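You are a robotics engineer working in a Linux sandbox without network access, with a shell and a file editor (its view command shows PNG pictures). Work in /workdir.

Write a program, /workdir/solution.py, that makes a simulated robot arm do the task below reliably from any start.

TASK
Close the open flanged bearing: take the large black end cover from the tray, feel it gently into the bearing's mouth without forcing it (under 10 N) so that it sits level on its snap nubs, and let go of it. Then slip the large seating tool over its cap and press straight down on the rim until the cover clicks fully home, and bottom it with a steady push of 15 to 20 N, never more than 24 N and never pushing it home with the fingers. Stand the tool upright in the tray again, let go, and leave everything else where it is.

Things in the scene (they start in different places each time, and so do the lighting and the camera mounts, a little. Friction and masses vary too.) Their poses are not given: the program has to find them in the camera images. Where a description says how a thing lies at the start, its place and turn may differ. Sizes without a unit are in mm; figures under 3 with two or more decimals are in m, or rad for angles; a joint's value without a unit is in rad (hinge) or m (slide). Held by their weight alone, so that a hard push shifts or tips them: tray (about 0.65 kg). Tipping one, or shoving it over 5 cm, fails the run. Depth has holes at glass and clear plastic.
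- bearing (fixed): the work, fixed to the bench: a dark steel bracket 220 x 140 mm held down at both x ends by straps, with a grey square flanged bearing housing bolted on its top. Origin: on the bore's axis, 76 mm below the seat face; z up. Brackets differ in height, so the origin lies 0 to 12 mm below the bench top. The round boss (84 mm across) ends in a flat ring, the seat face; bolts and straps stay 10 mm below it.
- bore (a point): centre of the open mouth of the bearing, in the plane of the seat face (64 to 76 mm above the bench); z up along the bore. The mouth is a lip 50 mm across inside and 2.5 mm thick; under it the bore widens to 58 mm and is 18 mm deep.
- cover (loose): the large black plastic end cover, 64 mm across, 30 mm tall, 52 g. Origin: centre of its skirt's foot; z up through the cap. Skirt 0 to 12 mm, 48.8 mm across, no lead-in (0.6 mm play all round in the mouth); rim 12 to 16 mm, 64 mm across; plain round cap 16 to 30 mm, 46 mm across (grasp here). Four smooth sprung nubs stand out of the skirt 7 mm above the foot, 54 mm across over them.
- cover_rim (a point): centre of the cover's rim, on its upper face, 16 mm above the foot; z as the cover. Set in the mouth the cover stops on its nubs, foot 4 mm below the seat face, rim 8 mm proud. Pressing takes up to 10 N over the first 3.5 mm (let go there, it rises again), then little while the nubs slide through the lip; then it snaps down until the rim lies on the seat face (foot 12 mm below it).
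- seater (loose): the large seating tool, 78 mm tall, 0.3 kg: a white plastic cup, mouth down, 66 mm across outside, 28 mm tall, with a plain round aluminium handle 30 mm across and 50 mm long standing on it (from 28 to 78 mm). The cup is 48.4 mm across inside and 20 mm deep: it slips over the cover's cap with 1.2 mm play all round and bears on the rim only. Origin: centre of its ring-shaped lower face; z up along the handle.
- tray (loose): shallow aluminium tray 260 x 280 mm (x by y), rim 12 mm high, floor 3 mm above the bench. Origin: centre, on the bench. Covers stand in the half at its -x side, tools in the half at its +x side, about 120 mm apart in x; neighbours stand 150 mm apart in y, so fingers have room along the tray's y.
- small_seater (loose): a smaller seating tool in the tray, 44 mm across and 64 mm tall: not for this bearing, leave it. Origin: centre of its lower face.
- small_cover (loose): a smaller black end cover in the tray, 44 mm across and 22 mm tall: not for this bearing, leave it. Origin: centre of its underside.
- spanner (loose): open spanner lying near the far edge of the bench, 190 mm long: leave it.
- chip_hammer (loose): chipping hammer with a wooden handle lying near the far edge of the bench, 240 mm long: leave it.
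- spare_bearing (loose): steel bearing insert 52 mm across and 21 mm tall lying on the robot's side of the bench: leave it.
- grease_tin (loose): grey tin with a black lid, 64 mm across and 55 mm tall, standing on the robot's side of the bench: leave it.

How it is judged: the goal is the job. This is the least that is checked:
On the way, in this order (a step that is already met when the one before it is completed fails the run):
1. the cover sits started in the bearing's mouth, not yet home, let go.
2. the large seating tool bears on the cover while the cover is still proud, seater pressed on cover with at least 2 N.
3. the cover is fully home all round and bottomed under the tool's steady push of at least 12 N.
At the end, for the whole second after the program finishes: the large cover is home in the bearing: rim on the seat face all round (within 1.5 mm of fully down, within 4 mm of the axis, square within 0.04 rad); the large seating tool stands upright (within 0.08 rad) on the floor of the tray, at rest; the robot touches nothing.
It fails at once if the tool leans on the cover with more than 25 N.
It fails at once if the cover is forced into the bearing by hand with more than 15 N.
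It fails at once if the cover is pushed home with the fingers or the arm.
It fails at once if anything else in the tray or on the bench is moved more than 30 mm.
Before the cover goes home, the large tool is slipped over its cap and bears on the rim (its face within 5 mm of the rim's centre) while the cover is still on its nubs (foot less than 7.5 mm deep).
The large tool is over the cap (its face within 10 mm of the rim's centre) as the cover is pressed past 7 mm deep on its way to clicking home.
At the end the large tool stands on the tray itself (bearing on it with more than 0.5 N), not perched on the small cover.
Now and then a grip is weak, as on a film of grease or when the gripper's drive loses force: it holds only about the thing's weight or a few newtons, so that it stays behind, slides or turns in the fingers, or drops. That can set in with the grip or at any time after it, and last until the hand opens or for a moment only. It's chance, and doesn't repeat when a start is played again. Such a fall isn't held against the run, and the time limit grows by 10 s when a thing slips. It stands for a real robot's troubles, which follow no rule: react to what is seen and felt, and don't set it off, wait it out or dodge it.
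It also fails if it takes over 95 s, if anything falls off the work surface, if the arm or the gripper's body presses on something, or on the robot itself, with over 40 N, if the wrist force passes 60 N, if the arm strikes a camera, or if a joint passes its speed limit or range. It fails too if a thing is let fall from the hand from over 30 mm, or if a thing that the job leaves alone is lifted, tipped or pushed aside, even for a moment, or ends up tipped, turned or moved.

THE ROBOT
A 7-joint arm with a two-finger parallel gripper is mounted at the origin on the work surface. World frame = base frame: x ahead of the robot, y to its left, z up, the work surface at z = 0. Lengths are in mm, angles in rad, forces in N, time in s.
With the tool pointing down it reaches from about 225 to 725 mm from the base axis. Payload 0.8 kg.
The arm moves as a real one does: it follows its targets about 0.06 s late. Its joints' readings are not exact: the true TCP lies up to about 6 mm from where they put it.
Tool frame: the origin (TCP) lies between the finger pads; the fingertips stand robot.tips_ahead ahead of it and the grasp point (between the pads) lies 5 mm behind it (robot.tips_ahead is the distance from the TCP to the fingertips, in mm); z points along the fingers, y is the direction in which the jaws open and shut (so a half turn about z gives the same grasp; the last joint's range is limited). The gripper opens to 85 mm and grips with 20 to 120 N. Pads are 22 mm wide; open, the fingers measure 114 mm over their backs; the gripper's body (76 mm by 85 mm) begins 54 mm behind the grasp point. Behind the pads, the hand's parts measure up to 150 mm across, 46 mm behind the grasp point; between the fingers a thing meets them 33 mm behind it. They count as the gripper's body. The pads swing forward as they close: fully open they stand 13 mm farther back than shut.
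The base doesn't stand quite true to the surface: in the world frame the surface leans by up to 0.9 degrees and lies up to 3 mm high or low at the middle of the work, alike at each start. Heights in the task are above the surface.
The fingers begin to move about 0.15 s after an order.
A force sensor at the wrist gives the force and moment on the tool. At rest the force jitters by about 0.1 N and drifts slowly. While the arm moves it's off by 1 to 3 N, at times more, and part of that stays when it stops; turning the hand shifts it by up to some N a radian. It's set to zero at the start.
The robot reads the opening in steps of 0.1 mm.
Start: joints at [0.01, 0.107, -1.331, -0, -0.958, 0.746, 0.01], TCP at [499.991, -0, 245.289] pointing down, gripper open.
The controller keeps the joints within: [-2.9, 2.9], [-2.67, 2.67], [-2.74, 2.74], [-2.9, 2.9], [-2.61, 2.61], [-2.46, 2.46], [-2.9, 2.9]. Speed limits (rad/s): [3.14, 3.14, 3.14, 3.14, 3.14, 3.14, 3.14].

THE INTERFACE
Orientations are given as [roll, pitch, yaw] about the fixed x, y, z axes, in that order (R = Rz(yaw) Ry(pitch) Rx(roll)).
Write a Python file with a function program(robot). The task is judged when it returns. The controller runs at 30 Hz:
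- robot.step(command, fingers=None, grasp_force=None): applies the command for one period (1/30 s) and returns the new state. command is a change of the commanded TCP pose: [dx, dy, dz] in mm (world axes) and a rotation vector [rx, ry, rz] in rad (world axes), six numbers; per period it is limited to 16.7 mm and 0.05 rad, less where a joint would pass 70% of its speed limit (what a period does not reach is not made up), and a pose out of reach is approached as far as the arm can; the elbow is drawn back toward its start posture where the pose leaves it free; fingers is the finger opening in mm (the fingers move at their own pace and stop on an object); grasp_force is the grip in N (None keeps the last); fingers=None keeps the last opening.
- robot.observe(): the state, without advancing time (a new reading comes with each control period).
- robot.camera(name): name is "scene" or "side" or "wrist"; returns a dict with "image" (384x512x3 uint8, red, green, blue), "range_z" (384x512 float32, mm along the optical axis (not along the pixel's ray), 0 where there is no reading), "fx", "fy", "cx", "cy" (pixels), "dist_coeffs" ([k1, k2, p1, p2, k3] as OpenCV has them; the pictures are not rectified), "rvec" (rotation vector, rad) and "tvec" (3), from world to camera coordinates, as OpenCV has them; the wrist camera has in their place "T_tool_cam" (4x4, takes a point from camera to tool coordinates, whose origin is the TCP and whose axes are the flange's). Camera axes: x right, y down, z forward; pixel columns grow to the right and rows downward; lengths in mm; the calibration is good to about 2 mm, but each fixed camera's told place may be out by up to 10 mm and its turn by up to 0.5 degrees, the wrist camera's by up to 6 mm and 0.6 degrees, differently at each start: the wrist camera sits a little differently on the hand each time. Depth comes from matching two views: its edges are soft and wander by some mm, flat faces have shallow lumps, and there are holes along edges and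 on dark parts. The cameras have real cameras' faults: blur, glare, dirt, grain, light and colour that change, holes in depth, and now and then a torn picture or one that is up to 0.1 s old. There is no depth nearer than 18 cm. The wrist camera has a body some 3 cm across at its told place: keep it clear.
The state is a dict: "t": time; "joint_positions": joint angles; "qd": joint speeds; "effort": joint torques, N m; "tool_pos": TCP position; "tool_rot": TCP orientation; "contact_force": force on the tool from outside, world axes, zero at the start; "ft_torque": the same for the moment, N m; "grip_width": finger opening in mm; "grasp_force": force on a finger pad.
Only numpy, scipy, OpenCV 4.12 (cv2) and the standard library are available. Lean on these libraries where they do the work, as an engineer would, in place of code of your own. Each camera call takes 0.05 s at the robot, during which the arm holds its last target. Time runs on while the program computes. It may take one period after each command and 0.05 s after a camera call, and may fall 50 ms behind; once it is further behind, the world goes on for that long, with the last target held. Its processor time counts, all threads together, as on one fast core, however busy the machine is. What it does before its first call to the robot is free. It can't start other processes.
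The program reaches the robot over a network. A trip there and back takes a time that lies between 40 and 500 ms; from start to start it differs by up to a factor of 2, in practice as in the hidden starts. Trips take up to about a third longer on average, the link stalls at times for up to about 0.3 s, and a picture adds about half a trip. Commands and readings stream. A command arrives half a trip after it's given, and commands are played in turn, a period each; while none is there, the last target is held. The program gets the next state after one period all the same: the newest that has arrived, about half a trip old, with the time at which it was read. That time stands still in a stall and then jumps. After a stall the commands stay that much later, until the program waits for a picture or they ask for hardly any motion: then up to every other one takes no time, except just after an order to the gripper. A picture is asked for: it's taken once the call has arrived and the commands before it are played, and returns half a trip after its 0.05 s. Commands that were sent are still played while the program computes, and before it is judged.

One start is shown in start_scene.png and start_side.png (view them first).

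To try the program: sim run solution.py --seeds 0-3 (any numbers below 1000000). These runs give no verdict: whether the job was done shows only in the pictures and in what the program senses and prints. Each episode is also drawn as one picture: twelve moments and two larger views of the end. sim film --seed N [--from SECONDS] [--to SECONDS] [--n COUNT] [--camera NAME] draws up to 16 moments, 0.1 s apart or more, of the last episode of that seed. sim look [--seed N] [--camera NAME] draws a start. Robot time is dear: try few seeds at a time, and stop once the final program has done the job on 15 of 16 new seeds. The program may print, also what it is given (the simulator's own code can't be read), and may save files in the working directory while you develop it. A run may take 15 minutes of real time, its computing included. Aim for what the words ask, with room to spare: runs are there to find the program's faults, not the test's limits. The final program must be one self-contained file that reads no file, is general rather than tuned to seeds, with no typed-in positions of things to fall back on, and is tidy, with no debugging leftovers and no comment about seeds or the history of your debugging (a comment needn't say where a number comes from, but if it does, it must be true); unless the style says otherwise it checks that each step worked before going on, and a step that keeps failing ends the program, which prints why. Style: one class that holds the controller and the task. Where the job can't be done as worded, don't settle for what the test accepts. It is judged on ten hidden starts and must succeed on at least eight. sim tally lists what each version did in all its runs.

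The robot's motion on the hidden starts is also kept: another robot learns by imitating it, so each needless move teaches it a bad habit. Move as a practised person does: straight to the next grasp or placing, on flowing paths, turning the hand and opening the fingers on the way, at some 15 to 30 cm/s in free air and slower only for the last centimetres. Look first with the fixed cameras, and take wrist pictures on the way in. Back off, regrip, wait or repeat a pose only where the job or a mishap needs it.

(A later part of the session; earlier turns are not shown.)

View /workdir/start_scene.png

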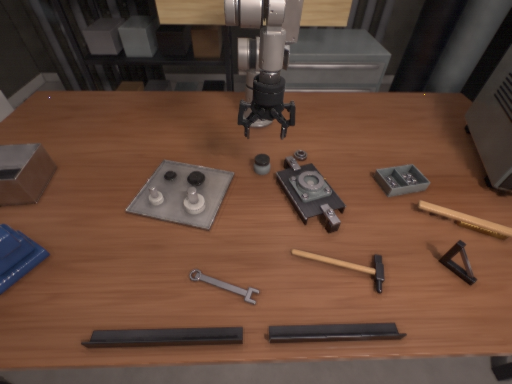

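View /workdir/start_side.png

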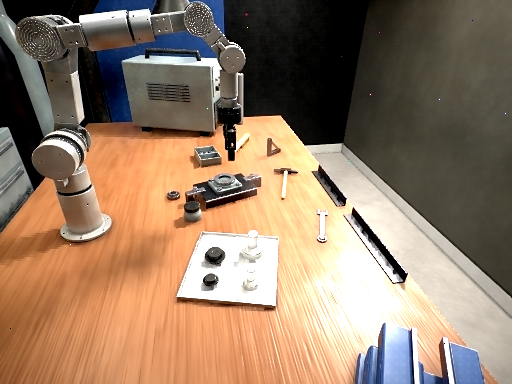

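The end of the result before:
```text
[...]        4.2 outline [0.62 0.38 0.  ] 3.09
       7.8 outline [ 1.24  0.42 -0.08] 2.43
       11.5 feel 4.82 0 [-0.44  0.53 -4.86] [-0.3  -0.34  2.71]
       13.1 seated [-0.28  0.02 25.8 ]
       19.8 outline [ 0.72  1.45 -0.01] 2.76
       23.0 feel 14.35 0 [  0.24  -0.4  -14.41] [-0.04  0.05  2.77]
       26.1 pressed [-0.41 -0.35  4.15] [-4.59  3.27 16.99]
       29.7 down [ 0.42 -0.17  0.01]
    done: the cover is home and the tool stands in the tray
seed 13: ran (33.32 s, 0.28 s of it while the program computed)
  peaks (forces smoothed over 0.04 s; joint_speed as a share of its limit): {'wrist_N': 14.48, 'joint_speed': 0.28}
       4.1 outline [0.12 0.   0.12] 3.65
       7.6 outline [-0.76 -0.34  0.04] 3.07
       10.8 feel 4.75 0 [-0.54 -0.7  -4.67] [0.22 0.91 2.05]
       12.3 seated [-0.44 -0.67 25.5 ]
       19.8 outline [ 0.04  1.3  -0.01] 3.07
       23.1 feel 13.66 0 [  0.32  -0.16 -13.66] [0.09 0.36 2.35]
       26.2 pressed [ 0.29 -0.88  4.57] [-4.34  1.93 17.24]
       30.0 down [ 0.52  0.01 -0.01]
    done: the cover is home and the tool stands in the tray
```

```bash
cd /workdir; cat > dev/stats.py <<'EOF'
import pickle,sys,numpy as np
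for r in sys.argv[1:]:
    d=pickle.load(open('dev/data/run%s.pkl'%r,'rb')); L=d['log']
    F=np.array([l['contact_force']-l['zero'] for l in L]); t=np.array([l['t'] for l in L]); tag=[l['tag'] for l in L]; held=[l['held'] for l in L]
    sel=lambda f:np.array([f(a,b) for a,b in zip(tag,held)])
    c=sel(lambda a,b:b=='cover' and 'feel_in' in a.split('<')[0]); s=sel(lambda a,b:b=='seater' and 'feel_in' in a.split('<')[0]); p=sel(lambda a,b:a.startswith('press<'))
    if not p.any(): continue
    fp=F[p,2]; k=np.argmax((np.maximum.accumulate(fp)-fp)>2.5)
    dt=np.diff(t); stall=(dt<=0)
    run=max(len(x) for x in ''.join('1' if s_ else '0' for s_ in stall).split('0'))
    print('%s T %.1f cover max|F| %.1f Fz %.1f (%.1fs) tool entry %.1f (%.1fs) snap %.1f press max %.1f |F| %.1f in 15-20 for %.2fs; stalls %d longest %d; pics %d'%(r,t[-1],np.linalg.norm(F[c],axis=1).max(),F[c,2].max(),c.sum()/30,F[s,2].max(),s.sum()/30,fp[:k+1].max(),fp.max(),np.linalg.norm(F[p],axis=1).max(),((fp>15)&(fp<20)).sum()/30,(np.diff(stall.astype(int))>0).sum(),run,len(d['pics'])))
EOF
python3 dev/stats.py 0 1 3 5 8 9 10 11 12 13
cat > dev/speed.py <<'EOF'
import sys,pickle,numpy as np; sys.path.insert(0,'dev'); from plot import plot
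L=pickle.load(open('dev/data/run%s.pkl'%sys.argv[1],'rb'))['log']; L=[b for a,b in zip(L,L[1:]) if b['t']>a['t']+.01]
g=lambda k:np.array([l[k] for l in L]); t=g('t');P=g('tool_pos')
plot([('speed',np.linalg.norm(np.gradient(P,t,axis=0),axis=1)),('z',P[:,2]),('x',P[:,0]),('y',P[:,1]),('F',g('contact_force')-g('zero')),('grip',g('grip_width'))],t)
EOF
python3 dev/speed.py 9
```

View /workdir/pics/tmp2.png

```text
0 T 29.5 cover max|F| 3.2 Fz 2.9 (2.5s) tool entry 2.2 (2.4s) snap 7.5 press max 17.1 |F| 17.5 in 15-20 for 1.03s; stalls 6 longest 7; pics 10
1 T 33.5 cover max|F| 3.6 Fz 3.1 (2.3s) tool entry 3.3 (2.4s) snap 7.8 press max 16.8 |F| 17.8 in 15-20 for 1.23s; stalls 3 longest 4; pics 13
3 T 35.4 cover max|F| 3.6 Fz 2.4 (2.8s) tool entry 2.3 (2.7s) snap 6.2 press max 17.5 |F| 18.1 in 15-20 for 1.20s; stalls 3 longest 2; pics 13
5 T 30.8 cover max|F| 4.1 Fz 3.5 (2.4s) tool entry 2.6 (2.4s) snap 6.5 press max 16.8 |F| 17.5 in 15-20 for 1.37s; stalls 3 longest 3; pics 11
8 T 32.1 cover max|F| 2.6 Fz 2.6 (2.9s) tool entry 2.2 (2.4s) snap 7.1 press max 16.9 |F| 17.2 in 15-20 for 1.37s; stalls 6 longest 6; pics 13
9 T 31.0 cover max|F| 3.1 Fz 3.0 (2.6s) tool entry 2.8 (2.7s) snap 7.1 press max 17.4 |F| 18.2 in 15-20 for 1.23s; stalls 5 longest 3; pics 10
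10 T 30.1 cover max|F| 2.8 Fz 2.7 (2.8s) tool entry 2.4 (2.5s) snap 6.1 press max 17.3 |F| 17.6 in 15-20 for 1.13s; stalls 8 longest 6; pics 14
11 T 42.1 cover max|F| 1.9 Fz 1.9 (2.3s) tool entry 2.5 (2.4s) snap 6.8 press max 17.3 |F| 17.8 in 15-20 for 1.17s; stalls 8 longest 6; pics 17
12 T 31.3 cover max|F| 2.8 Fz 2.8 (2.7s) tool entry 3.0 (2.5s) snap 6.5 press max 17.2 |F| 18.1 in 15-20 for 1.10s; stalls 3 longest 2; pics 11
13 T 31.8 cover max|F| 3.1 Fz 2.9 (2.2s) tool entry 2.4 (2.7s) snap 6.5 press max 17.4 |F| 18.0 in 15-20 for 1.20s; stalls 9 longest 7; pics 10
```

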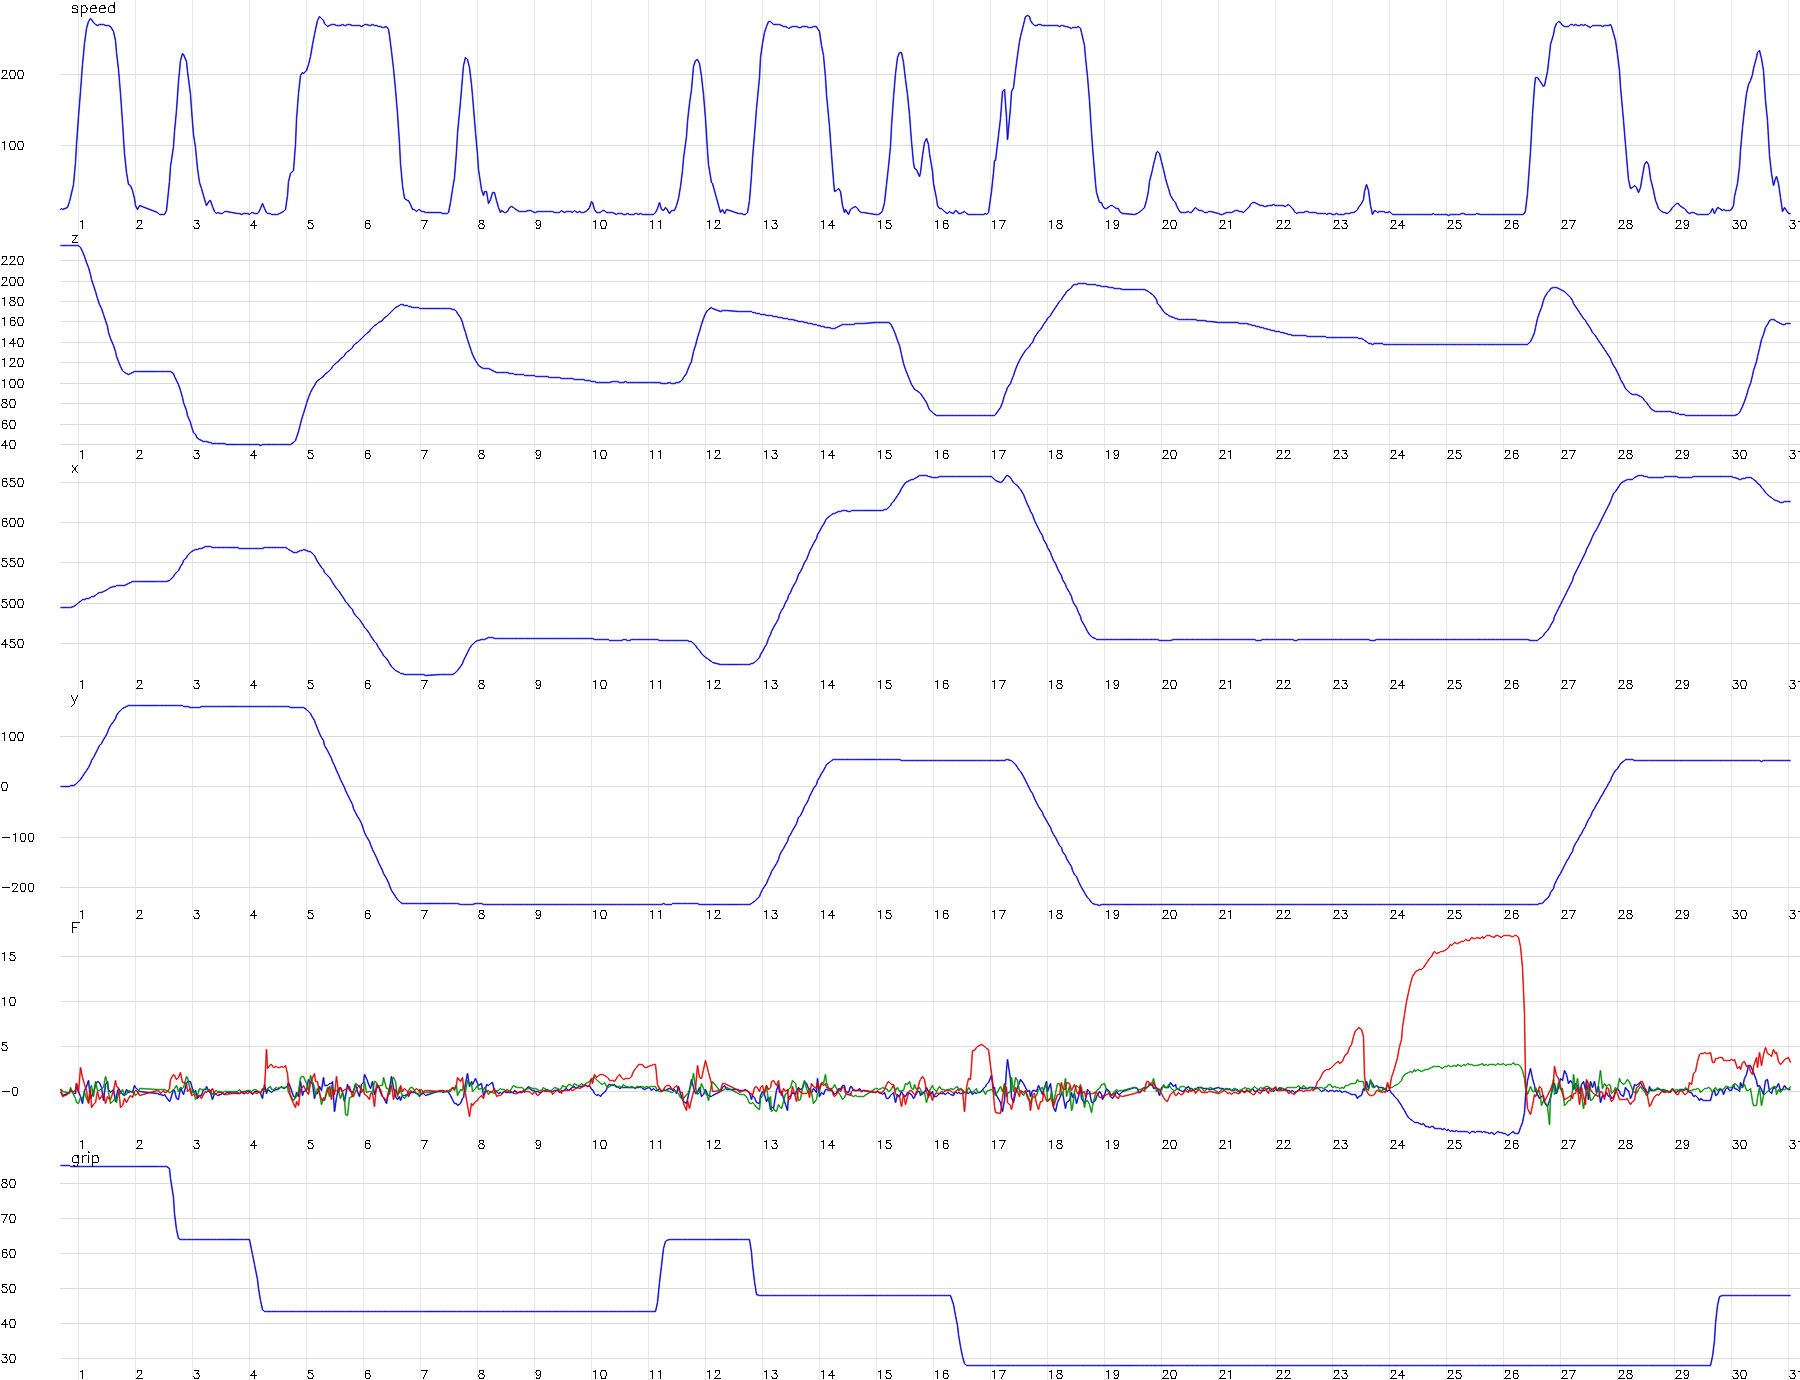

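```bash
cd /workdir; cat > solution.py <<'EOF'
"""Close the flanged bearing: start the cover in its mouth, press it home with the
seating tool, and stand the tool back in the tray.

Units are mm, rad, N and s.  A hand pose is [x, y, z, lean_x, lean_y, yaw]: the TCP, a
rotation vector that leans the hand away from straight down, and its turn.  A thing's
place is the centre of its top face, and its foot the centre of its underside.
"""
from collections import Counter, deque, namedtuple

import cv2
import numpy as np
from scipy.optimize import least_squares
from scipy.spatial import ConvexHull
from scipy.spatial.transform import Rotation

cv2.setNumThreads(1)

DT = 1 / 30
UP = np.array([0.0, 0.0, 1.0])
START_POSE = (499.991, 0.0, 245.289, 0.0, 0.0, 0.0)     # the controller's first target
FAST, LIFT, NEAR, LANDING = 270.0, 160.0, 90.0, 50.0    # mm/s
TURN_RATE = 1.2
ARM_STIFFNESS = 4.0                 # N/mm, vertical
FEEL_FORCE, PRESS_FORCE = 3.0, 17.5
TRIES = 5

# Every wrist look is taken from the same offset to the grasp or placing that follows it,
# so that the camera's errors at the one cancel those at the other.
LOOK_BACK, LOOK_UP = 30.0, 70.0
MAP_LOW, MAP_HIGH, MAP_CELL = np.array([160.0, -520.0]), np.array([800.0, 520.0]), 4.0
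LEVEL = 0.045                       # a face that leans less than this is taken to be level

TRAY_FLOOR = 3.0
SKIRT_RADIUS, CAP_HEIGHT, NUB_DEPTH = 24.4, 14.0, 4.0
CAP_ON_NUBS, CAP_HOME = 26.0, 18.0  # the cap's top over the seat face
FINGER_ROOM = 18.0                  # how much wider than a thing the fingers open

# height:  of its top over the tray's floor
# profile: rings (inner radius, outer radius, lowest, highest) that it shows in a height map
# face:    radii between which its top is flat
# edges:   round edges of its flat faces (depth under the top, radius, +1 outer or -1 inner)
# outline: arcs seen when it is held (radius, height over its foot, from angle, to angle)
# hang:    the TCP's height over its foot when it is held
# width, grip, weight: its width at the pads, the grip force and its weight
Shape = namedtuple("Shape", "height profile face edges outline hang width grip weight", defaults=[None] * 5)
SHAPES = {
    "bore": Shape(height=67.0, profile=[(0, 17, 35, 66), (28, 39, 60, 80), (50, 64, 25, 66)],
                  face=(28, 39), edges=[(0, 25, -1), (0, 42, 1)]),
    "cover": Shape(height=30.0, profile=[(0, 19, 26, 39), (26, 30, 10, 28), (38, 48, -90, 12)],
                   face=(0, 19), edges=[(0, 23, 1), (14, 32, 1)],
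                   outline=[(31.6, 12, -0.95, 0.95), (22.6, 30, 2.4, 3.9)],
                   hang=30.0, width=46.0, grip=60.0, weight=0.5),
    "seater": Shape(height=78.0, profile=[(0, 11, 68, 88), (21, 30, 24, 42), (39, 48, -90, 12)],
                    face=(0, 12), edges=[(0, 15, 1), (50, 33, 1)],
                    outline=[(32.8, 0, -0.8, 0.8), (32.6, 28, -1.1, 1.1), (14, 78, 2.0, 4.3)],
                    hang=58.0, width=30.0, grip=80.0, weight=2.9),
}
STANDING_COVER_OUTLINE = [(31.6, 16, -1.6, -0.1), (31.6, 16, 0.1, 1.6), (22.6, 30, 2.4, 3.9)]


class BearingCloser:
    """The arm's controller, its eyes and the job."""

    def __init__(self, robot):
        self.robot = robot
        self.state = robot.observe()
        self.recent = deque([self.state] * 2, maxlen=6)
        self.pose = np.array(START_POSE)    # as commanded
        self.zero = np.zeros(3)             # the wrist force when nothing is touched

        self.rays = {}
        self.pad_views = []
        self.camera_shift = np.zeros(3)     # the wrist camera's true place less its told one
        self.camera_drift = None            # its sideways error per mm ahead of the TCP

        self.plane = self.lean = None       # the bench, and the hand's lean that is square to it
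        self.relief = None                  # what stands on the bench and stays there
        self.place = {}                     # None for a thing that is lost
        self.last_seen = None               # where to start looking for that one
        self.tray_spot = {}                 # a thing's foot and the hand's yaw at its first grasp
        self.bearing_yaw = None             # the hand's yaw when the bearing was measured

        self.held = None
        self.in_hand = None                 # the held thing's foot in tool axes
        self.cover_started = self.cover_home = self.tool_back = False

    # ------------------------------------------------------------------ motion

    @staticmethod
    def turn(pose):
        return Rotation.from_rotvec([*pose[3:5], 0]) * Rotation.from_euler("z", pose[5])

    @staticmethod
    def raised(pose, height):
        return pose + [0, 0, height, 0, 0, 0]

    def pose_over(self, point, height, yaw, back=0.0, lean=None):
        pose = np.r_[point, self.lean if lean is None else lean, yaw]
        pose[:3] += self.turn(pose).apply([-back, 0, height])
        return pose

    def pose_placing(self, point, yaw, lean=None):
        """The hand pose that brings the held thing's foot to a point."""
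        return self.pose_over(point, self.in_hand[2], yaw, self.in_hand[0], lean)

    def hand(self):
        return Rotation.from_euler("xyz", self.state["tool_rot"]), np.array(self.state["tool_pos"])

    def foot(self):
        rotation, tcp = self.hand()
        return tcp + rotation.apply(self.in_hand)

    def readings(self, key, count):
        return np.array([state[key] for state in self.recent][-count:])

    def force(self):
        return self.readings("contact_force", 2).mean(axis=0) - self.zero

    def stalled(self):
        return self.recent[-1]["t"] <= self.recent[-2]["t"]

    def step(self, pose=None, fingers=None, grip=None):
        """Run one control period, and notice if the held thing has left the fingers."""
        pose = self.pose if pose is None else pose
        spin = (self.turn(pose) * self.turn(self.pose).inv()).as_rotvec()
        self.state = self.robot.step([*(pose[:3] - self.pose[:3]), *spin], fingers, grip)
        self.recent.append(self.state)
        self.pose = pose
        if self.held and self.state["grip_width"] < SHAPES[self.held].width - 7:
            self.last_seen = self.foot()
            stayed_behind = np.linalg.norm(self.last_seen[:2] - self.place[self.held][:2]) < 20
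            if not stayed_behind:
                self.place[self.held] = None
            self.held = None

    def move(self, legs, fingers=None, guard=np.inf):
        """Flow through (pose, speed) legs.

        Stops and returns False if the load is lost, or lands early with more than guard N.
        """
        poses, times = [self.pose], [0.0]
        for pose, speed in legs:
            change = pose - poses[-1]
            times.append(times[-1] + max(np.linalg.norm(change[:3]) / speed,
                                         np.linalg.norm(change[3:]) / TURN_RATE, 1e-3))
            poses.append(pose)
        kernel = np.convolve(np.ones(7), np.ones(7)) / 49    # rounds the corners and calms the arm's sway
        ticks = DT * np.arange(2 - len(kernel), np.ceil(times[-1] / DT) + len(kernel))
        path = np.stack([np.convolve(np.interp(ticks, times, column), kernel, "valid")
                         for column in np.transpose(poses)], axis=1)
        carried = self.held
        for pose in path:
            stride = pose - self.pose
            self.step(pose, fingers)
            if self.held != carried:
                for share in np.linspace(0.85, 0, 7):
                    self.step(self.pose + share * stride)
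                return False
            landing = stride[2] < 0 and np.linalg.norm(pose[:3] - path[-1, :3]) < 35
            if landing and self.force()[2] > guard:
                self.step(self.raised(self.pose, self.state["tool_pos"][2] - self.pose[2]))
                return False
        return True

    def route(self, goal, lift=0.0):
        """Legs to a pose: straight up by lift, then the shortest way over what stands between."""
        headroom = {None: 35.0, "cover": 50.0, "seater": 90.0}[self.held]
        start = self.raised(self.pose, lift)
        shares = np.linspace(0, 1, 25)
        track = start + shares[:, None] * (goal - start)
        xy, height = self.obstacles(self.held)
        near = np.linalg.norm(track[:, None, :2] - xy, axis=2) < 70
        track[:, 2] = np.maximum(track[:, 2], self.bench(track) + (near * height).max(axis=1) + headroom)
        skyline = ConvexHull(np.vstack([np.c_[shares, track[:, 2]], [0.5, -1000]]))
        over = [(track[index], FAST) for index in sorted(skyline.vertices)[:-1]]
        return [(self.raised(self.pose, min(lift, 7.0)), LANDING), (start, LIFT), *over, (goal, FAST)]

    def settle(self):
        """Let the arm come to rest in free air, and zero the force there."""
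        for count in range(40):
            self.step()
            sway = np.ptp(self.readings("tool_pos", 4), axis=0).max()
            arrived = np.linalg.norm(self.state["tool_pos"] - self.pose[:3]) < 1.0 + 0.05 * count
            if count >= 3 and sway < 0.5 and arrived and not self.stalled():
                break
        else:   # the controller has cut some of the motion short
            self.pose = np.r_[self.state["tool_pos"], self.pose[3:]]
        self.zero = self.readings("contact_force", 6).mean(axis=0)

    def yielding(self, aim, speed, side_push=(0.0, 0.0)):
        """The foot's next target: it sinks until it touches, then rests lightly and gives way sideways.

        The arm works off a lasting position error with growing force, so in contact the
        target is set from where the foot is.
        """
        if self.stalled():
            return aim
        foot, force, aim = self.foot(), self.force(), aim.copy()
        if force[2] < 1.0:
            aim[2] = max(aim[2] - speed * DT, min(aim[2], foot[2] - 1.0 - 0.2 * speed))
        else:
            aim[2] += 0.6 * (foot[2] + 0.2 * (force[2] - FEEL_FORCE) - aim[2])
        if np.linalg.norm(force) > 1.3:
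            aim[:2] += 0.35 * (foot[:2] + 0.6 * (force[:2] + side_push) - aim[:2])
        return aim

    # ------------------------------------------------------------------ depth

    def picture(self, camera):
        """A camera's picture.  The wrist's is taken again if the arm has swayed meanwhile."""
        for _ in range(4):
            before = self.hand()
            view = dict(self.robot.camera(camera))
            self.state = self.robot.observe()
            after = self.hand()
            if camera != "wrist" or np.linalg.norm(after[1] - before[1]) < 0.8:
                break
        if camera not in self.rays:
            matrix = np.array([[view["fx"], 0, view["cx"]], [0, view["fy"], view["cy"]], [0, 0, 1]])
            rows, cols = np.indices(view["range_z"].shape, dtype=np.float32)
            flat = cv2.undistortPoints(np.dstack([cols, rows]).reshape(-1, 1, 2), matrix,
                                       np.asarray(view["dist_coeffs"], float))
            self.rays[camera] = np.c_[flat[:, 0], np.ones(len(flat), np.float32)]
        view["rays"], view["opening"] = self.rays[camera], self.state["grip_width"]
        view["hand"] = Rotation.concatenate([before[0], after[0]]).mean(), (before[1] + after[1]) / 2
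        return view

    def cloud(self, view):
        """A view's depth as world points over the work area."""
        depth = view["range_z"].ravel()
        points = view["rays"][depth > 0] * depth[depth > 0, None]
        if "rvec" in view:
            points = (points - view["tvec"]) @ Rotation.from_rotvec(view["rvec"]).as_matrix()
        else:
            (rotation, tcp), mount = view["hand"], np.asarray(view["T_tool_cam"])
            points = points @ mount[:3, :3].T + mount[:3, 3] + self.camera_shift
            points[:, 1] += (self.camera_drift or 0.0) * points[:, 2]
            points = points @ rotation.as_matrix().T + tcp
        x, y = points[:, 0], points[:, 1]
        return points[(x > MAP_LOW[0]) & (x < MAP_HIGH[0]) & (y > MAP_LOW[1]) & (y < MAP_HIGH[1])]

    @staticmethod
    def fit_plane(points, level, bands):
        """The plane z = a x + b y + c through the points near a level, in ever narrower bands."""
        points = points[::max(1, len(points) // 4000)]
        terms = np.c_[points[:, :2], np.ones(len(points))]
        plane = np.array([0.0, 0.0, level])
        for band in bands:
            close = abs(points[:, 2] - terms @ plane) < band
            if close.sum() >= 20:
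                plane = np.linalg.lstsq(terms[close], points[close, 2], rcond=None)[0]
        return plane

    def bench(self, points, plane=None):
        """The z of the bench, or of another plane, under points."""
        plane = self.plane if plane is None else plane
        return points[..., :2] @ plane[:2] + plane[2]

    def height_map(self, points, low, high, cell, plane=None):
        """The greatest height over the bench in each cell; -99 where nothing is seen."""
        size = np.ceil((high - low) / cell).astype(int)
        row, col = np.floor((points[:, :2] - low) / cell).astype(int).T
        height = (points[:, 2] - self.bench(points, plane)).astype(np.float32)
        keep = (row >= 0) & (row < size[0]) & (col >= 0) & (col < size[1]) & (height < 185)
        grid = np.full(size.prod(), -99, np.float32)
        np.maximum.at(grid, (row * size[1] + col)[keep], height[keep])
        return grid.reshape(size)

    def fixed_maps(self):
        """The fixed cameras' height maps, and the bench as each sees it."""
        grids, planes = [], []
        for camera in ("scene", "side"):
            points = self.cloud(self.picture(camera))
            planes.append(self.fit_plane(points, 0.0, (25, 10, 5, 3)))
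            grids.append(self.height_map(points, MAP_LOW, MAP_HIGH, MAP_CELL, planes[-1]))
        return grids, planes

    @staticmethod
    def match(grid, name, cell, base=0.0):
        """How well, from 0 to 1, a thing raised by base fits a height map at each cell."""
        seen = (grid > -99).astype(np.float32)
        score = 1.0
        for inner, outer, low, high in SHAPES[name].profile:
            span = cell * np.arange(-int(outer / cell), int(outer / cell) + 1)
            radius = np.hypot(*np.meshgrid(span, span))
            ring = ((radius >= inner) & (radius <= outer)).astype(np.float32)
            fits = seen * ((grid > base + low) & (grid < base + high))
            fitting, visible = (cv2.filter2D(cells, -1, ring / ring.sum(), borderType=cv2.BORDER_CONSTANT)
                                for cells in (fits, seen))
            score = score * (fitting + 0.01) / (visible + 0.06)
        return cv2.GaussianBlur(score, (0, 0), 3 / cell)

    def best_place(self, name, score, low, cell, base=0.0):
        if score.max() < 0.27:
            return None
        xy = low + (np.array(np.unravel_index(score.argmax(), score.shape)) + 0.5) * cell
        return np.r_[xy, self.bench(xy) + TRAY_FLOOR + base + SHAPES[name].height]

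    def spot_from_afar(self, grids, name):
        """A thing's rough place from the fixed cameras, which may disagree by a cell or two."""
        scores = [cv2.dilate(self.match(grid, name, MAP_CELL), np.ones((3, 3))) for grid in grids]
        return self.best_place(name, cv2.GaussianBlur(np.mean(scores, axis=0), (0, 0), 1), MAP_LOW, MAP_CELL)

    def spot_from_above(self, points, name, around, reach, bases):
        """A thing's rough place in a wrist cloud, standing at any of some heights."""
        low, cell = around[:2] - reach, 2.0
        grid = self.height_map(points, low, low + 2 * reach, cell)
        score, base = max(((self.match(grid, name, cell, base), base) for base in bases),
                          key=lambda pair: pair[0].max())
        return self.best_place(name, score, low, cell, base)

    @staticmethod
    def edge_points(local, centre, depth, radius, side):
        """In each direction, the last point of a flat face before one of its round edges."""
        offset = local[abs(local[:, 2] + depth) < 1.5, :2] - centre
        beyond = side * (np.linalg.norm(offset, axis=1) - radius)
        offset, beyond = offset[abs(beyond) < 4], beyond[abs(beyond) < 4]
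        sector = np.floor(np.arctan2(offset[:, 1], offset[:, 0]) * 24 / np.pi)
        order = np.argsort(-beyond)
        return centre + offset[order[np.unique(sector[order], return_index=True)[1]]]

    def fit_circles(self, local, edges):
        """The common centre of two round edges and how much wider each looks, or None."""
        radii, centre = np.array([radius for _, radius, _ in edges]), np.zeros(2)
        for _ in range(2):
            rings = [self.edge_points(local, centre, *edge) for edge in edges]
            points, which = np.vstack(rings), np.repeat([0, 1], [len(ring) for ring in rings])
            fit = least_squares(
                lambda x: np.r_[np.linalg.norm(points - x[:2], axis=1) - (radii + x[2:])[which], x[2:]],
                np.r_[centre, 0, 0], loss="cauchy", f_scale=0.3)
            centre = fit.x[:2]
        return (centre, fit.x[2:]) if np.sum(abs(fit.fun) < 0.6) >= max(30, 0.6 * len(points)) else None

    def measure(self, points, name, guess):
        """An upright thing's exact place and lean from a wrist cloud, or None."""
        shape = SHAPES[name]
        base = guess[2] - self.bench(guess) - TRAY_FLOOR - shape.height
        top = self.spot_from_above(points, name, guess, 90, base + np.array([-6, 0, 6]))
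        if top is None:
            return None
        radius = np.linalg.norm(points[:, :2] - top[:2], axis=1)
        face = points[(radius >= shape.face[0]) & (radius < shape.face[1])]
        if len(face) < 100:
            return None
        plane = self.fit_plane(face, np.median(face[:, 2]), (4, 2, 1))
        top[2] = self.bench(top, plane)
        lean = np.array([plane[1], -plane[0]])
        if np.linalg.norm(lean - self.lean) < LEVEL:
            lean = self.lean
        frame = Rotation.from_rotvec([*lean, 0])
        circles = self.fit_circles((points[radius < 55] - top) @ frame.as_matrix(), shape.edges)
        if circles is None:
            return None
        centre, wider = circles
        if name == "cover" and wider[0] > 0.6:      # upside down it shows its skirt, wider than its cap
            return None
        return top + frame.apply([*centre, 0]), lean

    # ------------------------------------------------------------------ outlines in wrist pictures

    @staticmethod
    def arcs(outline):
        """Points on an outline's arcs, from the thing's foot, in tool axes."""
        arcs = []
        for radius, level, first, last in outline:
            angle = np.linspace(first, last, 24)
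            arcs.append(np.c_[radius * np.cos(angle), radius * np.sin(angle), np.full(len(angle), -level)])
        return np.array(arcs)

    @staticmethod
    def edge_strength(view, curves):
        """How sharply the picture changes across curves[candidate, curve, point, xyz in tool axes]."""
        if "gradient" not in view:
            smooth = cv2.GaussianBlur(cv2.medianBlur(view["image"], 3).astype(np.float32), (0, 0), 1)
            view["gradient"] = [cv2.Sobel(np.sqrt(smooth + 4), -1, *order) for order in ((1, 0), (0, 1))]
        mount, count = np.asarray(view["T_tool_cam"]), len(curves)
        x, y, z = ((curves.reshape(-1, 3) - mount[:3, 3]) @ mount[:3, :3]).T
        u = (x / z * view["fx"] + view["cx"]).astype(np.float32).reshape(curves.shape[:3])
        v = (y / z * view["fy"] + view["cy"]).astype(np.float32).reshape(curves.shape[:3])
        du, dv = (np.gradient(part, axis=2).reshape(count, -1, 1) for part in (u, v))
        gu, gv = (cv2.remap(part, u.reshape(count, -1), v.reshape(count, -1), cv2.INTER_LINEAR)
                  for part in view["gradient"])
        across = (gu * dv - gv * du) / np.hypot(du, dv)
        return np.mean(np.einsum("ijk,ijk->ij", across, across) ** 0.25, axis=1)

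    def fit_outline(self, views, curves_for, low, high, counts):
        """The parameters between low and high whose curves lie best on the pictures' edges."""
        for _ in range(2):
            grid = np.stack(np.meshgrid(*map(np.linspace, low, high, counts)), axis=-1).reshape(-1, len(low))
            curves = curves_for(grid)
            best = grid[sum(self.edge_strength(view, curves) for view in views).argmax()]
            cell = np.subtract(high, low) / np.subtract(counts, 1)
            low, high, counts = best - 1.2 * cell, best + 1.2 * cell, [11] * len(low)
        return best

    def calibrate_by_pads(self, view):
        """Find where the wrist camera sits from the wide open pads in its pictures."""
        self.pad_views.append(view)
        tip, half, inner = self.robot.tips_ahead - 13, 10.3, view["opening"] / 2
        outer = inner + 8
        lines = [((half, inner + 1.5, tip), (half, outer - 1, tip)),
                 ((half - 4, inner, tip), (4 - half, inner, tip)),
                 ((-half, inner, tip - 4), (-half, inner, tip - 26)),
                 ((half, outer, tip - 2), (half, outer, tip - 10))]
        pads = np.array([np.linspace(*line, 7) * [1, side, 1] for line in lines for side in (-1, 1)])
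        self.camera_shift = self.fit_outline(self.pad_views, lambda shifts: pads - shifts[:, None, None],
                                             [-8] * 3, [8] * 3, [17] * 3)

    def calibrate_by_cover(self, top):
        """Find the wrist camera's sideways error: the cover, measured from above, is now at the pads."""
        view = self.picture("wrist")
        rotation, tcp = view["hand"]
        foot = rotation.inv().apply(top - tcp) + SHAPES["cover"].height * UP
        arcs = self.arcs(STANDING_COVER_OUTLINE) + foot - self.camera_shift
        miss = self.fit_outline([view], lambda shifts: arcs + shifts[:, None, None], [-3] * 3, [3] * 3, [13] * 3)
        self.camera_drift = float(np.clip(miss[1], -2, 2)) / LOOK_UP

    def slip_in_hand(self, view):
        """How far the held thing has slid out along the pads, swung between them, and moved its foot aside."""
        shape = SHAPES[self.held]
        x, y, z = np.moveaxis(self.arcs(shape.outline) + self.in_hand, -1, 0)

        def curves_for(grid):
            ahead, slide, swing = grid.T[..., None, None]
            moved = x * np.cos(swing) + z * np.sin(swing) + ahead, y, z * np.cos(swing) - x * np.sin(swing) + slide
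            return np.stack(np.broadcast_arrays(*moved), axis=-1) - self.camera_shift

        reach = shape.height - shape.hang + self.robot.tips_ahead
        ahead, slide, swing = self.fit_outline([view], curves_for, [-2, -6, -0.3], [2, reach, 0.3], [5, 25, 25])
        return slide, abs(swing), abs(ahead + swing * self.in_hand[2])

    # ------------------------------------------------------------------ finding things

    def obstacles(self, without):
        """Positions and heights of what stands on the bench, but for one thing."""
        xy, height = self.relief
        angle = np.linspace(0, 2 * np.pi, 12, endpoint=False)
        for name in ("cover", "seater"):
            top = self.place[name]
            if name != without and top is not None:
                xy = np.vstack([xy, top[:2] + 28 * np.c_[np.cos(angle), np.sin(angle)]])
                height = np.r_[height, np.full(len(angle), top[2] - self.bench(top))]
        return xy, height

    def roomiest_yaw(self, name, top):
        """The least turn of the hand that keeps it clear of a thing's neighbours at the grasp."""
        shape, (xy, height) = SHAPES[name], self.obstacles(name)
        tips = top[2] - self.bench(top) - shape.height + shape.hang - self.robot.tips_ahead
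        distance = np.linalg.norm(xy - top[:2], axis=1)
        keep = (distance > 40) & (distance < 130) & (height > tips - 6)
        offset, above = xy[keep] - top[:2], height[keep] - tips
        half_long = np.interp(above, [15, 50], [(shape.width + FINGER_ROOM) / 2 + 15, 72])
        half_wide = np.interp(above, [20, 65], [13, 40])

        def merit(yaw):
            wide, long = abs(offset @ Rotation.from_euler("z", yaw).as_matrix()[:2, :2]).T
            gap = np.hypot(np.maximum(wide - half_wide, 0), np.maximum(long - half_long, 0))
            return gap.min(initial=20) - 0.05 * np.sum(gap == 0) - 8 * abs(yaw - self.pose[5])

        return max(np.linspace(-1.5, 1.5, 31), key=merit)

    def look(self, name, yaw, lift=0.0, fingers=None):
        """Go to see a thing with the wrist camera.  Returns its place and lean or None, and the view."""
        guess = self.place[name]
        goal = self.pose_over(guess, LOOK_UP + (self.in_hand[2] if self.held else 0.0), yaw, LOOK_BACK)
        if np.linalg.norm(goal[:3] - self.pose[:3]) > 8 or abs(yaw - self.pose[5]) > 0.05:
            if not self.move(self.route(goal, lift), fingers):
                return None, None
            self.settle()
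        for _ in range(3):
            view = self.picture("wrist")
            if len(self.pad_views) < 2 and view["opening"] > 84:
                self.calibrate_by_pads(view)
            found = self.measure(self.cloud(view), name, guess)
            if found:
                break
        return found, view

    def search(self, name):
        """Look for a lost thing from higher up, and failing that with the fixed cameras."""
        around = np.r_[self.last_seen[:2], self.bench(self.last_seen)]
        self.move(self.route(self.pose_over(around, 175 + SHAPES[name].height, self.pose[5], LOOK_BACK)), 85)
        self.settle()
        place = self.spot_from_above(self.cloud(self.picture("wrist")), name, around, 180, np.arange(0, 90, 6))
        return place if place is not None else self.spot_from_afar(self.fixed_maps()[0], name)

    def locate(self, name, yaw=None):
        """Bring the open hand over a thing, turned to grasp it.  Returns its place and lean, or None."""
        if self.place[name] is None:
            self.place[name] = self.search(name)
        guess, shape = self.place[name], SHAPES[name]
        if guess is None:
            return None
        between_fingers = np.linalg.norm(self.pose[:3] - guess) < 45
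        found, _ = self.look(name, self.roomiest_yaw(name, guess) if yaw is None else yaw,
                             lift=shape.height - shape.hang + 20 if between_fingers else 0.0,
                             fingers=shape.width + FINGER_ROOM if len(self.pad_views) > 1 else 85)
        self.place[name], self.last_seen = found[0] if found else None, guess
        return found

    # ------------------------------------------------------------------ handling

    def grasp(self, name, top, lean):
        """Come down from the look and close on a thing.  False if the fingers do not hold it."""
        shape, yaw = SHAPES[name], self.pose[5]
        opening = shape.width + FINGER_ROOM
        self.move([(self.pose_over(top, 22, yaw, lean=lean), FAST),
                   (self.pose_over(top, shape.hang - shape.height, yaw, lean=lean), NEAR)], opening)
        if name == "cover" and self.camera_drift is None:
            self.settle()
            self.calibrate_by_cover(top)
        for count in range(45):
            self.step(fingers=max(opening - 3 * (count + 1), shape.width - 12), grip=shape.grip)
            rotation, tcp = self.hand()
            offset, width = rotation.inv().apply(top - tcp), self.state["grip_width"]
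            if count == 0 or width > shape.width:
                ahead = offset[0]       # once the pads touch it, the thing moves with the hand
            still = np.ptp(self.readings("grip_width", 3)) < 0.2 and not self.stalled()
            if count > 10 and still and width < shape.width + 5:
                break
        if not shape.width - 5 < width < shape.width + 1 or self.state["grasp_force"] < shape.grip / 3:
            self.open_fingers(name)
            return False
        self.held, self.in_hand = name, np.array([ahead, 0, offset[2] + shape.height])
        self.zero = self.zero - shape.weight * UP
        self.tray_spot.setdefault(name, (top - shape.height * UP, yaw))
        return True

    def open_fingers(self, name):
        for _ in range(30):
            self.step(fingers=SHAPES[name].width + FINGER_ROOM)
            if self.state["grip_width"] > SHAPES[name].width + 5:
                return

    def let_go(self, foot):
        """Release the held thing, which stands with its foot at a point."""
        name, self.held = self.held, None
        if name:
            self.place[name] = foot + SHAPES[name].height * UP
            self.open_fingers(name)

    def feel_in(self, entry, yaw, tilt, offset, travel):
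        """Feel the held thing into, or over, a round mate, at most travel deep.  Returns the depth reached.

        If it is tilted, its low side passes the mate's edge first and guides the rest.  It starts
        offset along the hand's x axis, so that the low side is clear, is drawn the other way if it
        catches, and is set upright once it has entered.
        """
        ahead = np.array([np.cos(yaw), np.sin(yaw), 0])
        tipping, dip = tilt * np.cross(UP, ahead)[:2], tilt * SKIRT_RADIUS
        aim = entry + offset * ahead + (dip + 2.5) * UP
        start = self.pose_placing(aim, yaw, self.lean + tipping)
        over = self.raised(start, np.clip(self.pose[2] - start[2], 0, 16))
        if not self.held or not self.move([(over, FAST), (start, LANDING)], guard=5.0):
            return -np.inf
        righted, caught, resting = 0.0 if tilt else 1.0, 0, 0
        for _ in range(210):
            depth, load = entry[2] - self.foot()[2], self.force()[2]
            resting = resting + 1 if righted == 1 and load > 1.5 else 0
            if resting >= 6 or righted == 1 and depth > travel - 0.5 or not self.held:
                break
            entered = depth > dip + 0.5
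            caught += not entered and load > 1.3
            if righted < 1 and (righted or entered or caught > 45):
                righted = min(1.0, righted + 1 / 16)
                if not caught:
                    aim = aim - offset * ahead / 16
            push = -1.5 * np.sign(offset) * ahead[:2] * (caught > 0 and not righted)
            aim = self.yielding(aim, 14.0 if entered and depth < travel - 7 else 4.5, push)
            aim[2] = max(aim[2], entry[2] - travel)
            self.step(self.pose_placing(aim, yaw, self.lean + tipping * np.cos(righted * np.pi / 2) ** 2))
        return depth

    def press(self, lowest):
        """Press straight down until the force has stood in its band for a second.

        False if the tool seems to pass lowest, for then it is sliding in the fingers.
        """
        unplayed, steady = deque(maxlen=7), 0       # steps that do not show in the force yet
        for _ in range(240):
            load, sink = self.force()[2], 0.0
            if not self.stalled():
                to_go = (PRESS_FORCE - load) / ARM_STIFFNESS - sum(unplayed)
                sink = float(np.clip(0.35 * to_go, -18 * DT, 8 * DT))
                unplayed.append(sink)
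                steady = steady + 1 if abs(load - PRESS_FORCE) < 2 else 0
            self.step(self.raised(self.pose, -sink))
            if not self.held or self.foot()[2] < lowest:
                return False
            if steady * DT > 1.0:
                return True
        return False

    def set_down(self, lift=40.0):
        """Stand the held thing on its own spot in the tray and let go.  False if it is lost on the way."""
        if not self.held:
            return False
        spot, yaw = self.tray_spot[self.held]
        legs = self.route(self.pose_placing(spot + 32 * UP, yaw), lift)
        self.move(legs + [(self.pose_placing(spot + 3 * UP, yaw), LANDING)], guard=6.0)
        aim = self.pose[:3] - self.pose_placing(np.zeros(3), yaw)[:3]
        for _ in range(240):
            if not self.held:
                return False
            borne = self.readings("contact_force", 3)[:, 2].min() > self.zero[2] + 1.5
            if borne or self.foot()[2] < spot[2] - 5:
                break
            aim = self.yielding(aim, 8.0)
            self.step(self.pose_placing(aim, yaw))
        self.let_go(spot)
        return True

    # ------------------------------------------------------------------ the job
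    # Each step returns None when it has worked, and otherwise what went wrong.

    def survey(self):
        """Find the bench, what stands on it, and the three things of the job."""
        grids, planes = self.fixed_maps()
        view = self.picture("wrist")
        self.pad_views = []
        self.calibrate_by_pads(view)
        points = self.cloud(view)
        planes.append(self.fit_plane(points, 0.0, (25, 8, 4, 2)))
        slope, middle = np.mean(planes, axis=0)[:2], points.mean(axis=0)
        self.plane = np.r_[slope, self.bench(middle, planes[-1]) - slope @ middle[:2]]
        self.lean = np.array([slope[1], -slope[0]])

        places = {name: self.spot_from_afar(grids, name) for name in SHAPES}
        for name, place in places.items():
            if place is None:
                return f"the fixed cameras do not show the {name}"
        relief = cv2.medianBlur(np.maximum(*grids), 3)
        cells = np.argwhere((relief > 14) & (relief < 100))
        xy = MAP_LOW + (cells + 0.5) * MAP_CELL
        stays = np.all([np.linalg.norm(xy - places[name][:2], axis=1) > 50 for name in ("cover", "seater")], axis=0)
        self.place, self.relief = places, (xy[stays], relief[tuple(cells[stays].T)])
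        return None

    def in_mouth(self, top, lean):
        """Whether the cover, as measured, sits level in the bearing's mouth."""
        offset = top - self.place["bore"]
        return (np.linalg.norm(offset[:2]) < 3 and CAP_HOME - 2 < offset[2] < CAP_ON_NUBS + 1.5
                and np.linalg.norm(lean - self.lean) < LEVEL)

    def insert_cover(self):
        """Carry the held cover to the bearing, feel it into the mouth and let go."""
        yaw = self.pose[5]
        found, view = self.look("bore", yaw, lift=25)
        if not self.held:
            return "the cover slipped out of the fingers"
        slide, swing, _ = self.slip_in_hand(view)
        if not found or slide > 3.5 or swing > 0.17:
            self.set_down(lift=0)
            return "the cover moved in the fingers" if found else "the bearing's mouth is not to be seen"
        self.place["bore"], self.bearing_yaw = found[0], yaw
        entered = any(self.feel_in(found[0], yaw, tilt, offset, NUB_DEPTH) > NUB_DEPTH - 1.7
                      for tilt, offset in ((0.055, -1.0), (0.08, -3.0)))
        if not self.held:
            return "the cover slipped out of the fingers"
        if not entered:
            self.set_down()
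            self.camera_drift = None
            return "the cover did not enter the mouth"
        self.let_go(found[0] - NUB_DEPTH * UP)
        return None

    def start_cover(self):
        """Leave the cover level on its nubs in the mouth."""
        found = self.locate("cover")
        if not found:
            return "the cover is not to be seen upright anywhere"
        if not self.in_mouth(*found):
            if not self.grasp("cover", *found):
                return "the fingers did not take hold of the cover's cap"
            if trouble := self.insert_cover():
                return trouble
            found = self.locate("cover", self.pose[5])
            if not found or not self.in_mouth(*found):
                return "the cover does not sit level in the mouth"
        if found[0][2] - self.place["bore"][2] < (CAP_HOME + CAP_ON_NUBS) / 2:
            print("warning: the cover is already down, before the tool has pressed it")
        self.cover_started, self.bearing_yaw = True, self.pose[5]
        return None

    def take_seater(self):
        found = self.locate("seater")
        if not found:
            return "the tool is not to be seen upright anywhere"
        return None if self.grasp("seater", *found) else "the fingers did not take hold of the tool's handle"

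    def slip_over_cap(self):
        """Carry the held tool to the cover and lower it over the cap until it bears on the rim."""
        cap, yaw = self.place["cover"], self.bearing_yaw
        if self.move(self.route(self.pose_placing(cap + 32 * UP, yaw), lift=45)):
            self.settle()
        if not self.held:
            return "the tool slipped out of the fingers"
        slide, _, aside = self.slip_in_hand(self.picture("wrist"))
        if slide > 20 or aside > 3.5:
            self.set_down(lift=0)
            return "the tool moved in the fingers"
        if slide > 4:
            print(f"the tool has slid {slide:.0f} mm in the fingers")
            self.in_hand = self.in_hand + slide * UP
        entered = any(self.feel_in(cap, yaw, tilt, offset, CAP_HEIGHT + 3) > CAP_HEIGHT / 2
                      for tilt, offset in ((0.0, 0.0), (0.07, 2.0)))
        if not self.held:
            return "the tool slipped out of the fingers"
        if not entered:
            self.set_down(lift=20)
            self.cover_started = False      # see again how the cover sits
            return "the tool did not go over the cap"
        return None

    def press_home(self):
        """Click the cover home with the tool and bottom it."""
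        if trouble := self.take_seater():
            return trouble
        offset = self.foot() - self.place["cover"]
        over_cap = np.linalg.norm(offset[:2]) < 5 and offset[2] < -CAP_HEIGHT / 2
        if not over_cap and (trouble := self.slip_over_cap()):
            return trouble
        rim_home = self.place["bore"] + (CAP_HOME - CAP_HEIGHT) * UP
        self.place["seater"] = rim_home + SHAPES["seater"].height * UP
        pushed = self.press(lowest=rim_home[2] - 3.5)
        if not pushed or self.foot()[2] > rim_home[2] + 2.5:
            self.let_go(rim_home + 4 * UP)
            return "the cover did not bottom" if pushed else "the tool gave way in the fingers"
        self.cover_home = True
        return None

    def return_seater(self):
        """Leave the tool upright on the tray's floor, with the hand clear of it."""
        if not self.held and (trouble := self.take_seater()):
            return trouble
        if not self.set_down():
            return "the tool slipped out of the fingers"
        expected = self.place["seater"]
        found = self.locate("seater", self.pose[5])
        if not found or (abs(found[0] - expected) > [20, 20, 3]).any() or np.linalg.norm(found[1] - self.lean) > LEVEL:
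            return "the tool does not stand upright on the tray's floor"
        self.tool_back = True
        return None

    def next_step(self):
        if not self.place:
            return self.survey
        if not self.cover_started:
            return self.start_cover
        if not self.cover_home:
            return self.press_home
        return None if self.tool_back else self.return_seater

    def run(self):
        failures = Counter()
        while step := self.next_step():
            if trouble := step():
                failures[step.__name__] += 1
                if failures[step.__name__] >= TRIES:
                    print(f"stopped, as {step.__name__} failed {TRIES} times: {trouble}")
                    return
                print(f"{step.__name__}: {trouble}; trying again")
        print("done: the cover is home and the tool stands in the tray")


def program(robot):
    BearingCloser(robot).run()
EOF
python3 - <<'EOF'
t=open('dev/tail.py').read()
a=t.index('def program(robot):')
t=t[:a]+'''def _wrap(c,name,fmt):
    f=getattr(c,name)
    def g(*a,**k):
        r=f(*a,**k); print('   %.1f %s'%(c.state['t'],name),*[np.round(x,2) if x is not None else None for x in fmt(r,a)]); return r
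    setattr(c,name,g)
def _inject(c,errs):
    f=c.feel_in; errs=list(errs); cur={}
    def g(entry,yaw,tilt,offset,travel):
        if offset in (0.0,-1.0): cur['e']=np.array(errs.pop(0)) if errs else np.zeros(3); print('   INJECT',cur['e'])
        return f(entry+cur['e'],yaw,tilt,offset,travel)
    c.feel_in=g
def program(robot):
    spy=_Spy(robot); c=spy.c=BearingCloser(spy)
    np.set_printoptions(precision=2,suppress=True,linewidth=200)
    _wrap(c,'feel_in',lambda r,a:(r,c.foot()-a[0]))
    _wrap(c,'slip_in_hand',lambda r,a:r)
    _wrap(c,'press',lambda r,a:(c.foot()-c.place['bore'],c.force()))
    _wrap(c,'in_mouth',lambda r,a:(a[0]-c.place['bore'],c.camera_shift,(c.camera_drift or 0)*70,c.pose[5]))
    _wrap(c,'fit_circles',lambda r,a:(r and r[1],))
    #HOOK
    try:
        spy.c.run(); spy.camera('scene'); spy.camera('side')
    finally: _pk.dump(dict(log=spy.log,pics=spy.pics),open('/workdir/dev/data/last_%d.pkl'%(_time.time()*1000),'wb'))
'''
open('dev/tail.py','w').write(t)
EOF
echo 'grep -v -E "fit_circles \[|drawn|printed"' > dev/brief.sh
awk 'length>120' solution.py
( HOOK="_inject(c,[(1.5,1.0,0),(2.2,0,0)])" dev/go.sh 4;  HOOK="_inject(c,[(-1.3,-1.3,0),(-1.5,1.8,0)])" dev/go.sh 6; HOOK="_inject(c,[(3.0,0,0),(0,-2.5,0)])" dev/go.sh 7 ) | bash dev/brief.sh; python3 dev/stats.py 4 6 7
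```

```text
seed 4: ran (35.18 s, 0.47 s of it while the program computed)
  peaks (forces smoothed over 0.04 s; joint_speed as a share of its limit): {'wrist_N': 15.19, 'joint_speed': 0.22}
       2.0 in_mouth [ -19.21 -194.29  -40.75] [-1.48 -1.52 -3.28] 0 0.0
       6.3 slip_in_hand -0.57 0.02 0.15
       INJECT [1.5 1.  0. ]
       10.7 feel_in 0.22 [ 1.53  1.43 -0.22]
       13.5 feel_in 4.21 [-2.42 -0.85 -4.21]
       15.2 in_mouth [-0.47 -0.15 25.79] [-1.48 -1.52 -3.28] 0.88 0.0
       21.8 slip_in_hand 2.33 0.02 0.53
       INJECT [2.2 0.  0. ]
       24.9 feel_in 13.54 [  0.37   0.03 -13.54]
       28.1 press [ 2.51 -0.09  4.74] [-4.16 -1.8  17.06]
    done: the cover is home and the tool stands in the tray
seed 6: ran (61.33 s, 0.34 s of it while the program computed)
  peaks (forces smoothed over 0.04 s; joint_speed as a share of its limit): {'wrist_N': 15.29, 'joint_speed': 0.21}
       2.3 in_mouth [  45.93 -294.81  -40.44] [-0.48 -3.24  5.72] 0 0.0
       6.4 slip_in_hand 0.47 0.02 0.31
       INJECT [-1.3 -1.3  0. ]
       9.7 feel_in 3.62 [ 1.44  1.34 -3.62]
       11.3 in_mouth [ 0.11 -0.02 25.7 ] [-0.48 -3.24  5.72] 0.76 0.0
    press_home: the fingers did not take hold of the tool's handle; trying again
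       21.4 slip_in_hand -4.0 0.02 0.86
       INJECT [-1.5  1.8  0. ]
       23.5 feel_in 1.2 [ 0.38 -0.22 -1.2 ]
       28.6 feel_in 5.99 [ 1.82 -2.56 -5.99]
    press_home: the tool did not go over the cap; trying again
       34.5 in_mouth [ 0.28 -3.62 22.3 ] [-0.48 -3.24  5.72] 0.76 0.0
       37.4 slip_in_hand 0.03 0.05 1.8
       INJECT [0. 0. 0.]
       40.2 feel_in 4.05 [-0.78  0.35 -4.05]
       42.0 in_mouth [ 0.02 -0.03 25.57] [-0.48 -3.24  5.72] 0.76 0.0
       48.4 slip_in_hand 1.53 0.01 0.27
       INJECT [0. 0. 0.]
       51.7 feel_in 14.04 [  0.22   0.08 -14.04]
       54.6 press [1.05 0.28 4.2 ] [-3.49 -2.36 17.36]
    done: the cover is home and the tool stands in the tray
seed 7: ran (67.51 s, 0.62 s of it while the program computed)
  peaks (forces smoothed over 0.04 s; joint_speed as a share of its limit): {'wrist_N': 15.17, 'joint_speed': 0.23}
       2.2 in_mouth [ 11.01 257.66 -36.99] [-0.24  0.24  2.48] 0 0.0
       6.4 slip_in_hand -1.4 0.02 1.55
       INJECT [3. 0. 0.]
       10.8 feel_in 0.35 [ 1.07 -0.38 -0.35]
       15.5 feel_in 0.49 [ 0.22 -0.52 -0.49]
    start_cover: the cover did not enter the mouth; trying again
       20.6 in_mouth [  4.4  266.26 -39.13] [-0.24  0.24  2.48] 0 0.0
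       24.8 slip_in_hand -0.17 0.11 1.51
       INJECT [ 0.  -2.5  0. ]
       29.1 feel_in 0.03 [ 0.7   0.15 -0.03]
       33.1 feel_in 0.01 [-1.67  1.03 -0.01]
    start_cover: the cover did not enter the mouth; trying again
       38.2 in_mouth [  4.11 266.47 -39.02] [-0.24  0.24  2.48] 0 0.0
       42.4 slip_in_hand -0.17 0.1 1.39
       INJECT [0. 0. 0.]
       45.6 feel_in 4.39 [-0.57  0.31 -4.39]
       47.4 in_mouth [-0.07  0.06 25.95] [-0.24  0.24  2.48] 0.88 0.0
       54.0 slip_in_hand 0.73 0.02 0.14
       INJECT [0. 0. 0.]
       57.5 feel_in 14.33 [  0.47  -0.19 -14.33]
       60.5 press [ 1.04 -0.26  4.09] [-4.46  2.07 17.48]
    done: the cover is home and the tool stands in the tray
4 T 33.3 cover max|F| 5.2 Fz 5.1 (5.7s) tool entry 2.4 (2.3s) snap 7.4 press max 17.2 |F| 17.7 in 15-20 for 1.23s; stalls 2 longest 5; pics 13
6 T 59.5 cover max|F| 4.8 Fz 4.7 (4.3s) tool entry 3.0 (8.3s) snap 6.3 press max 17.6 |F| 18.1 in 15-20 for 1.13s; stalls 13 longest 6; pics 20
7 T 65.5 cover max|F| 5.1 Fz 5.1 (16.6s) tool entry 2.4 (2.7s) snap 7.2 press max 17.5 |F| 18.2 in 15-20 for 1.27s; stalls 10 longest 7; pics 19
```

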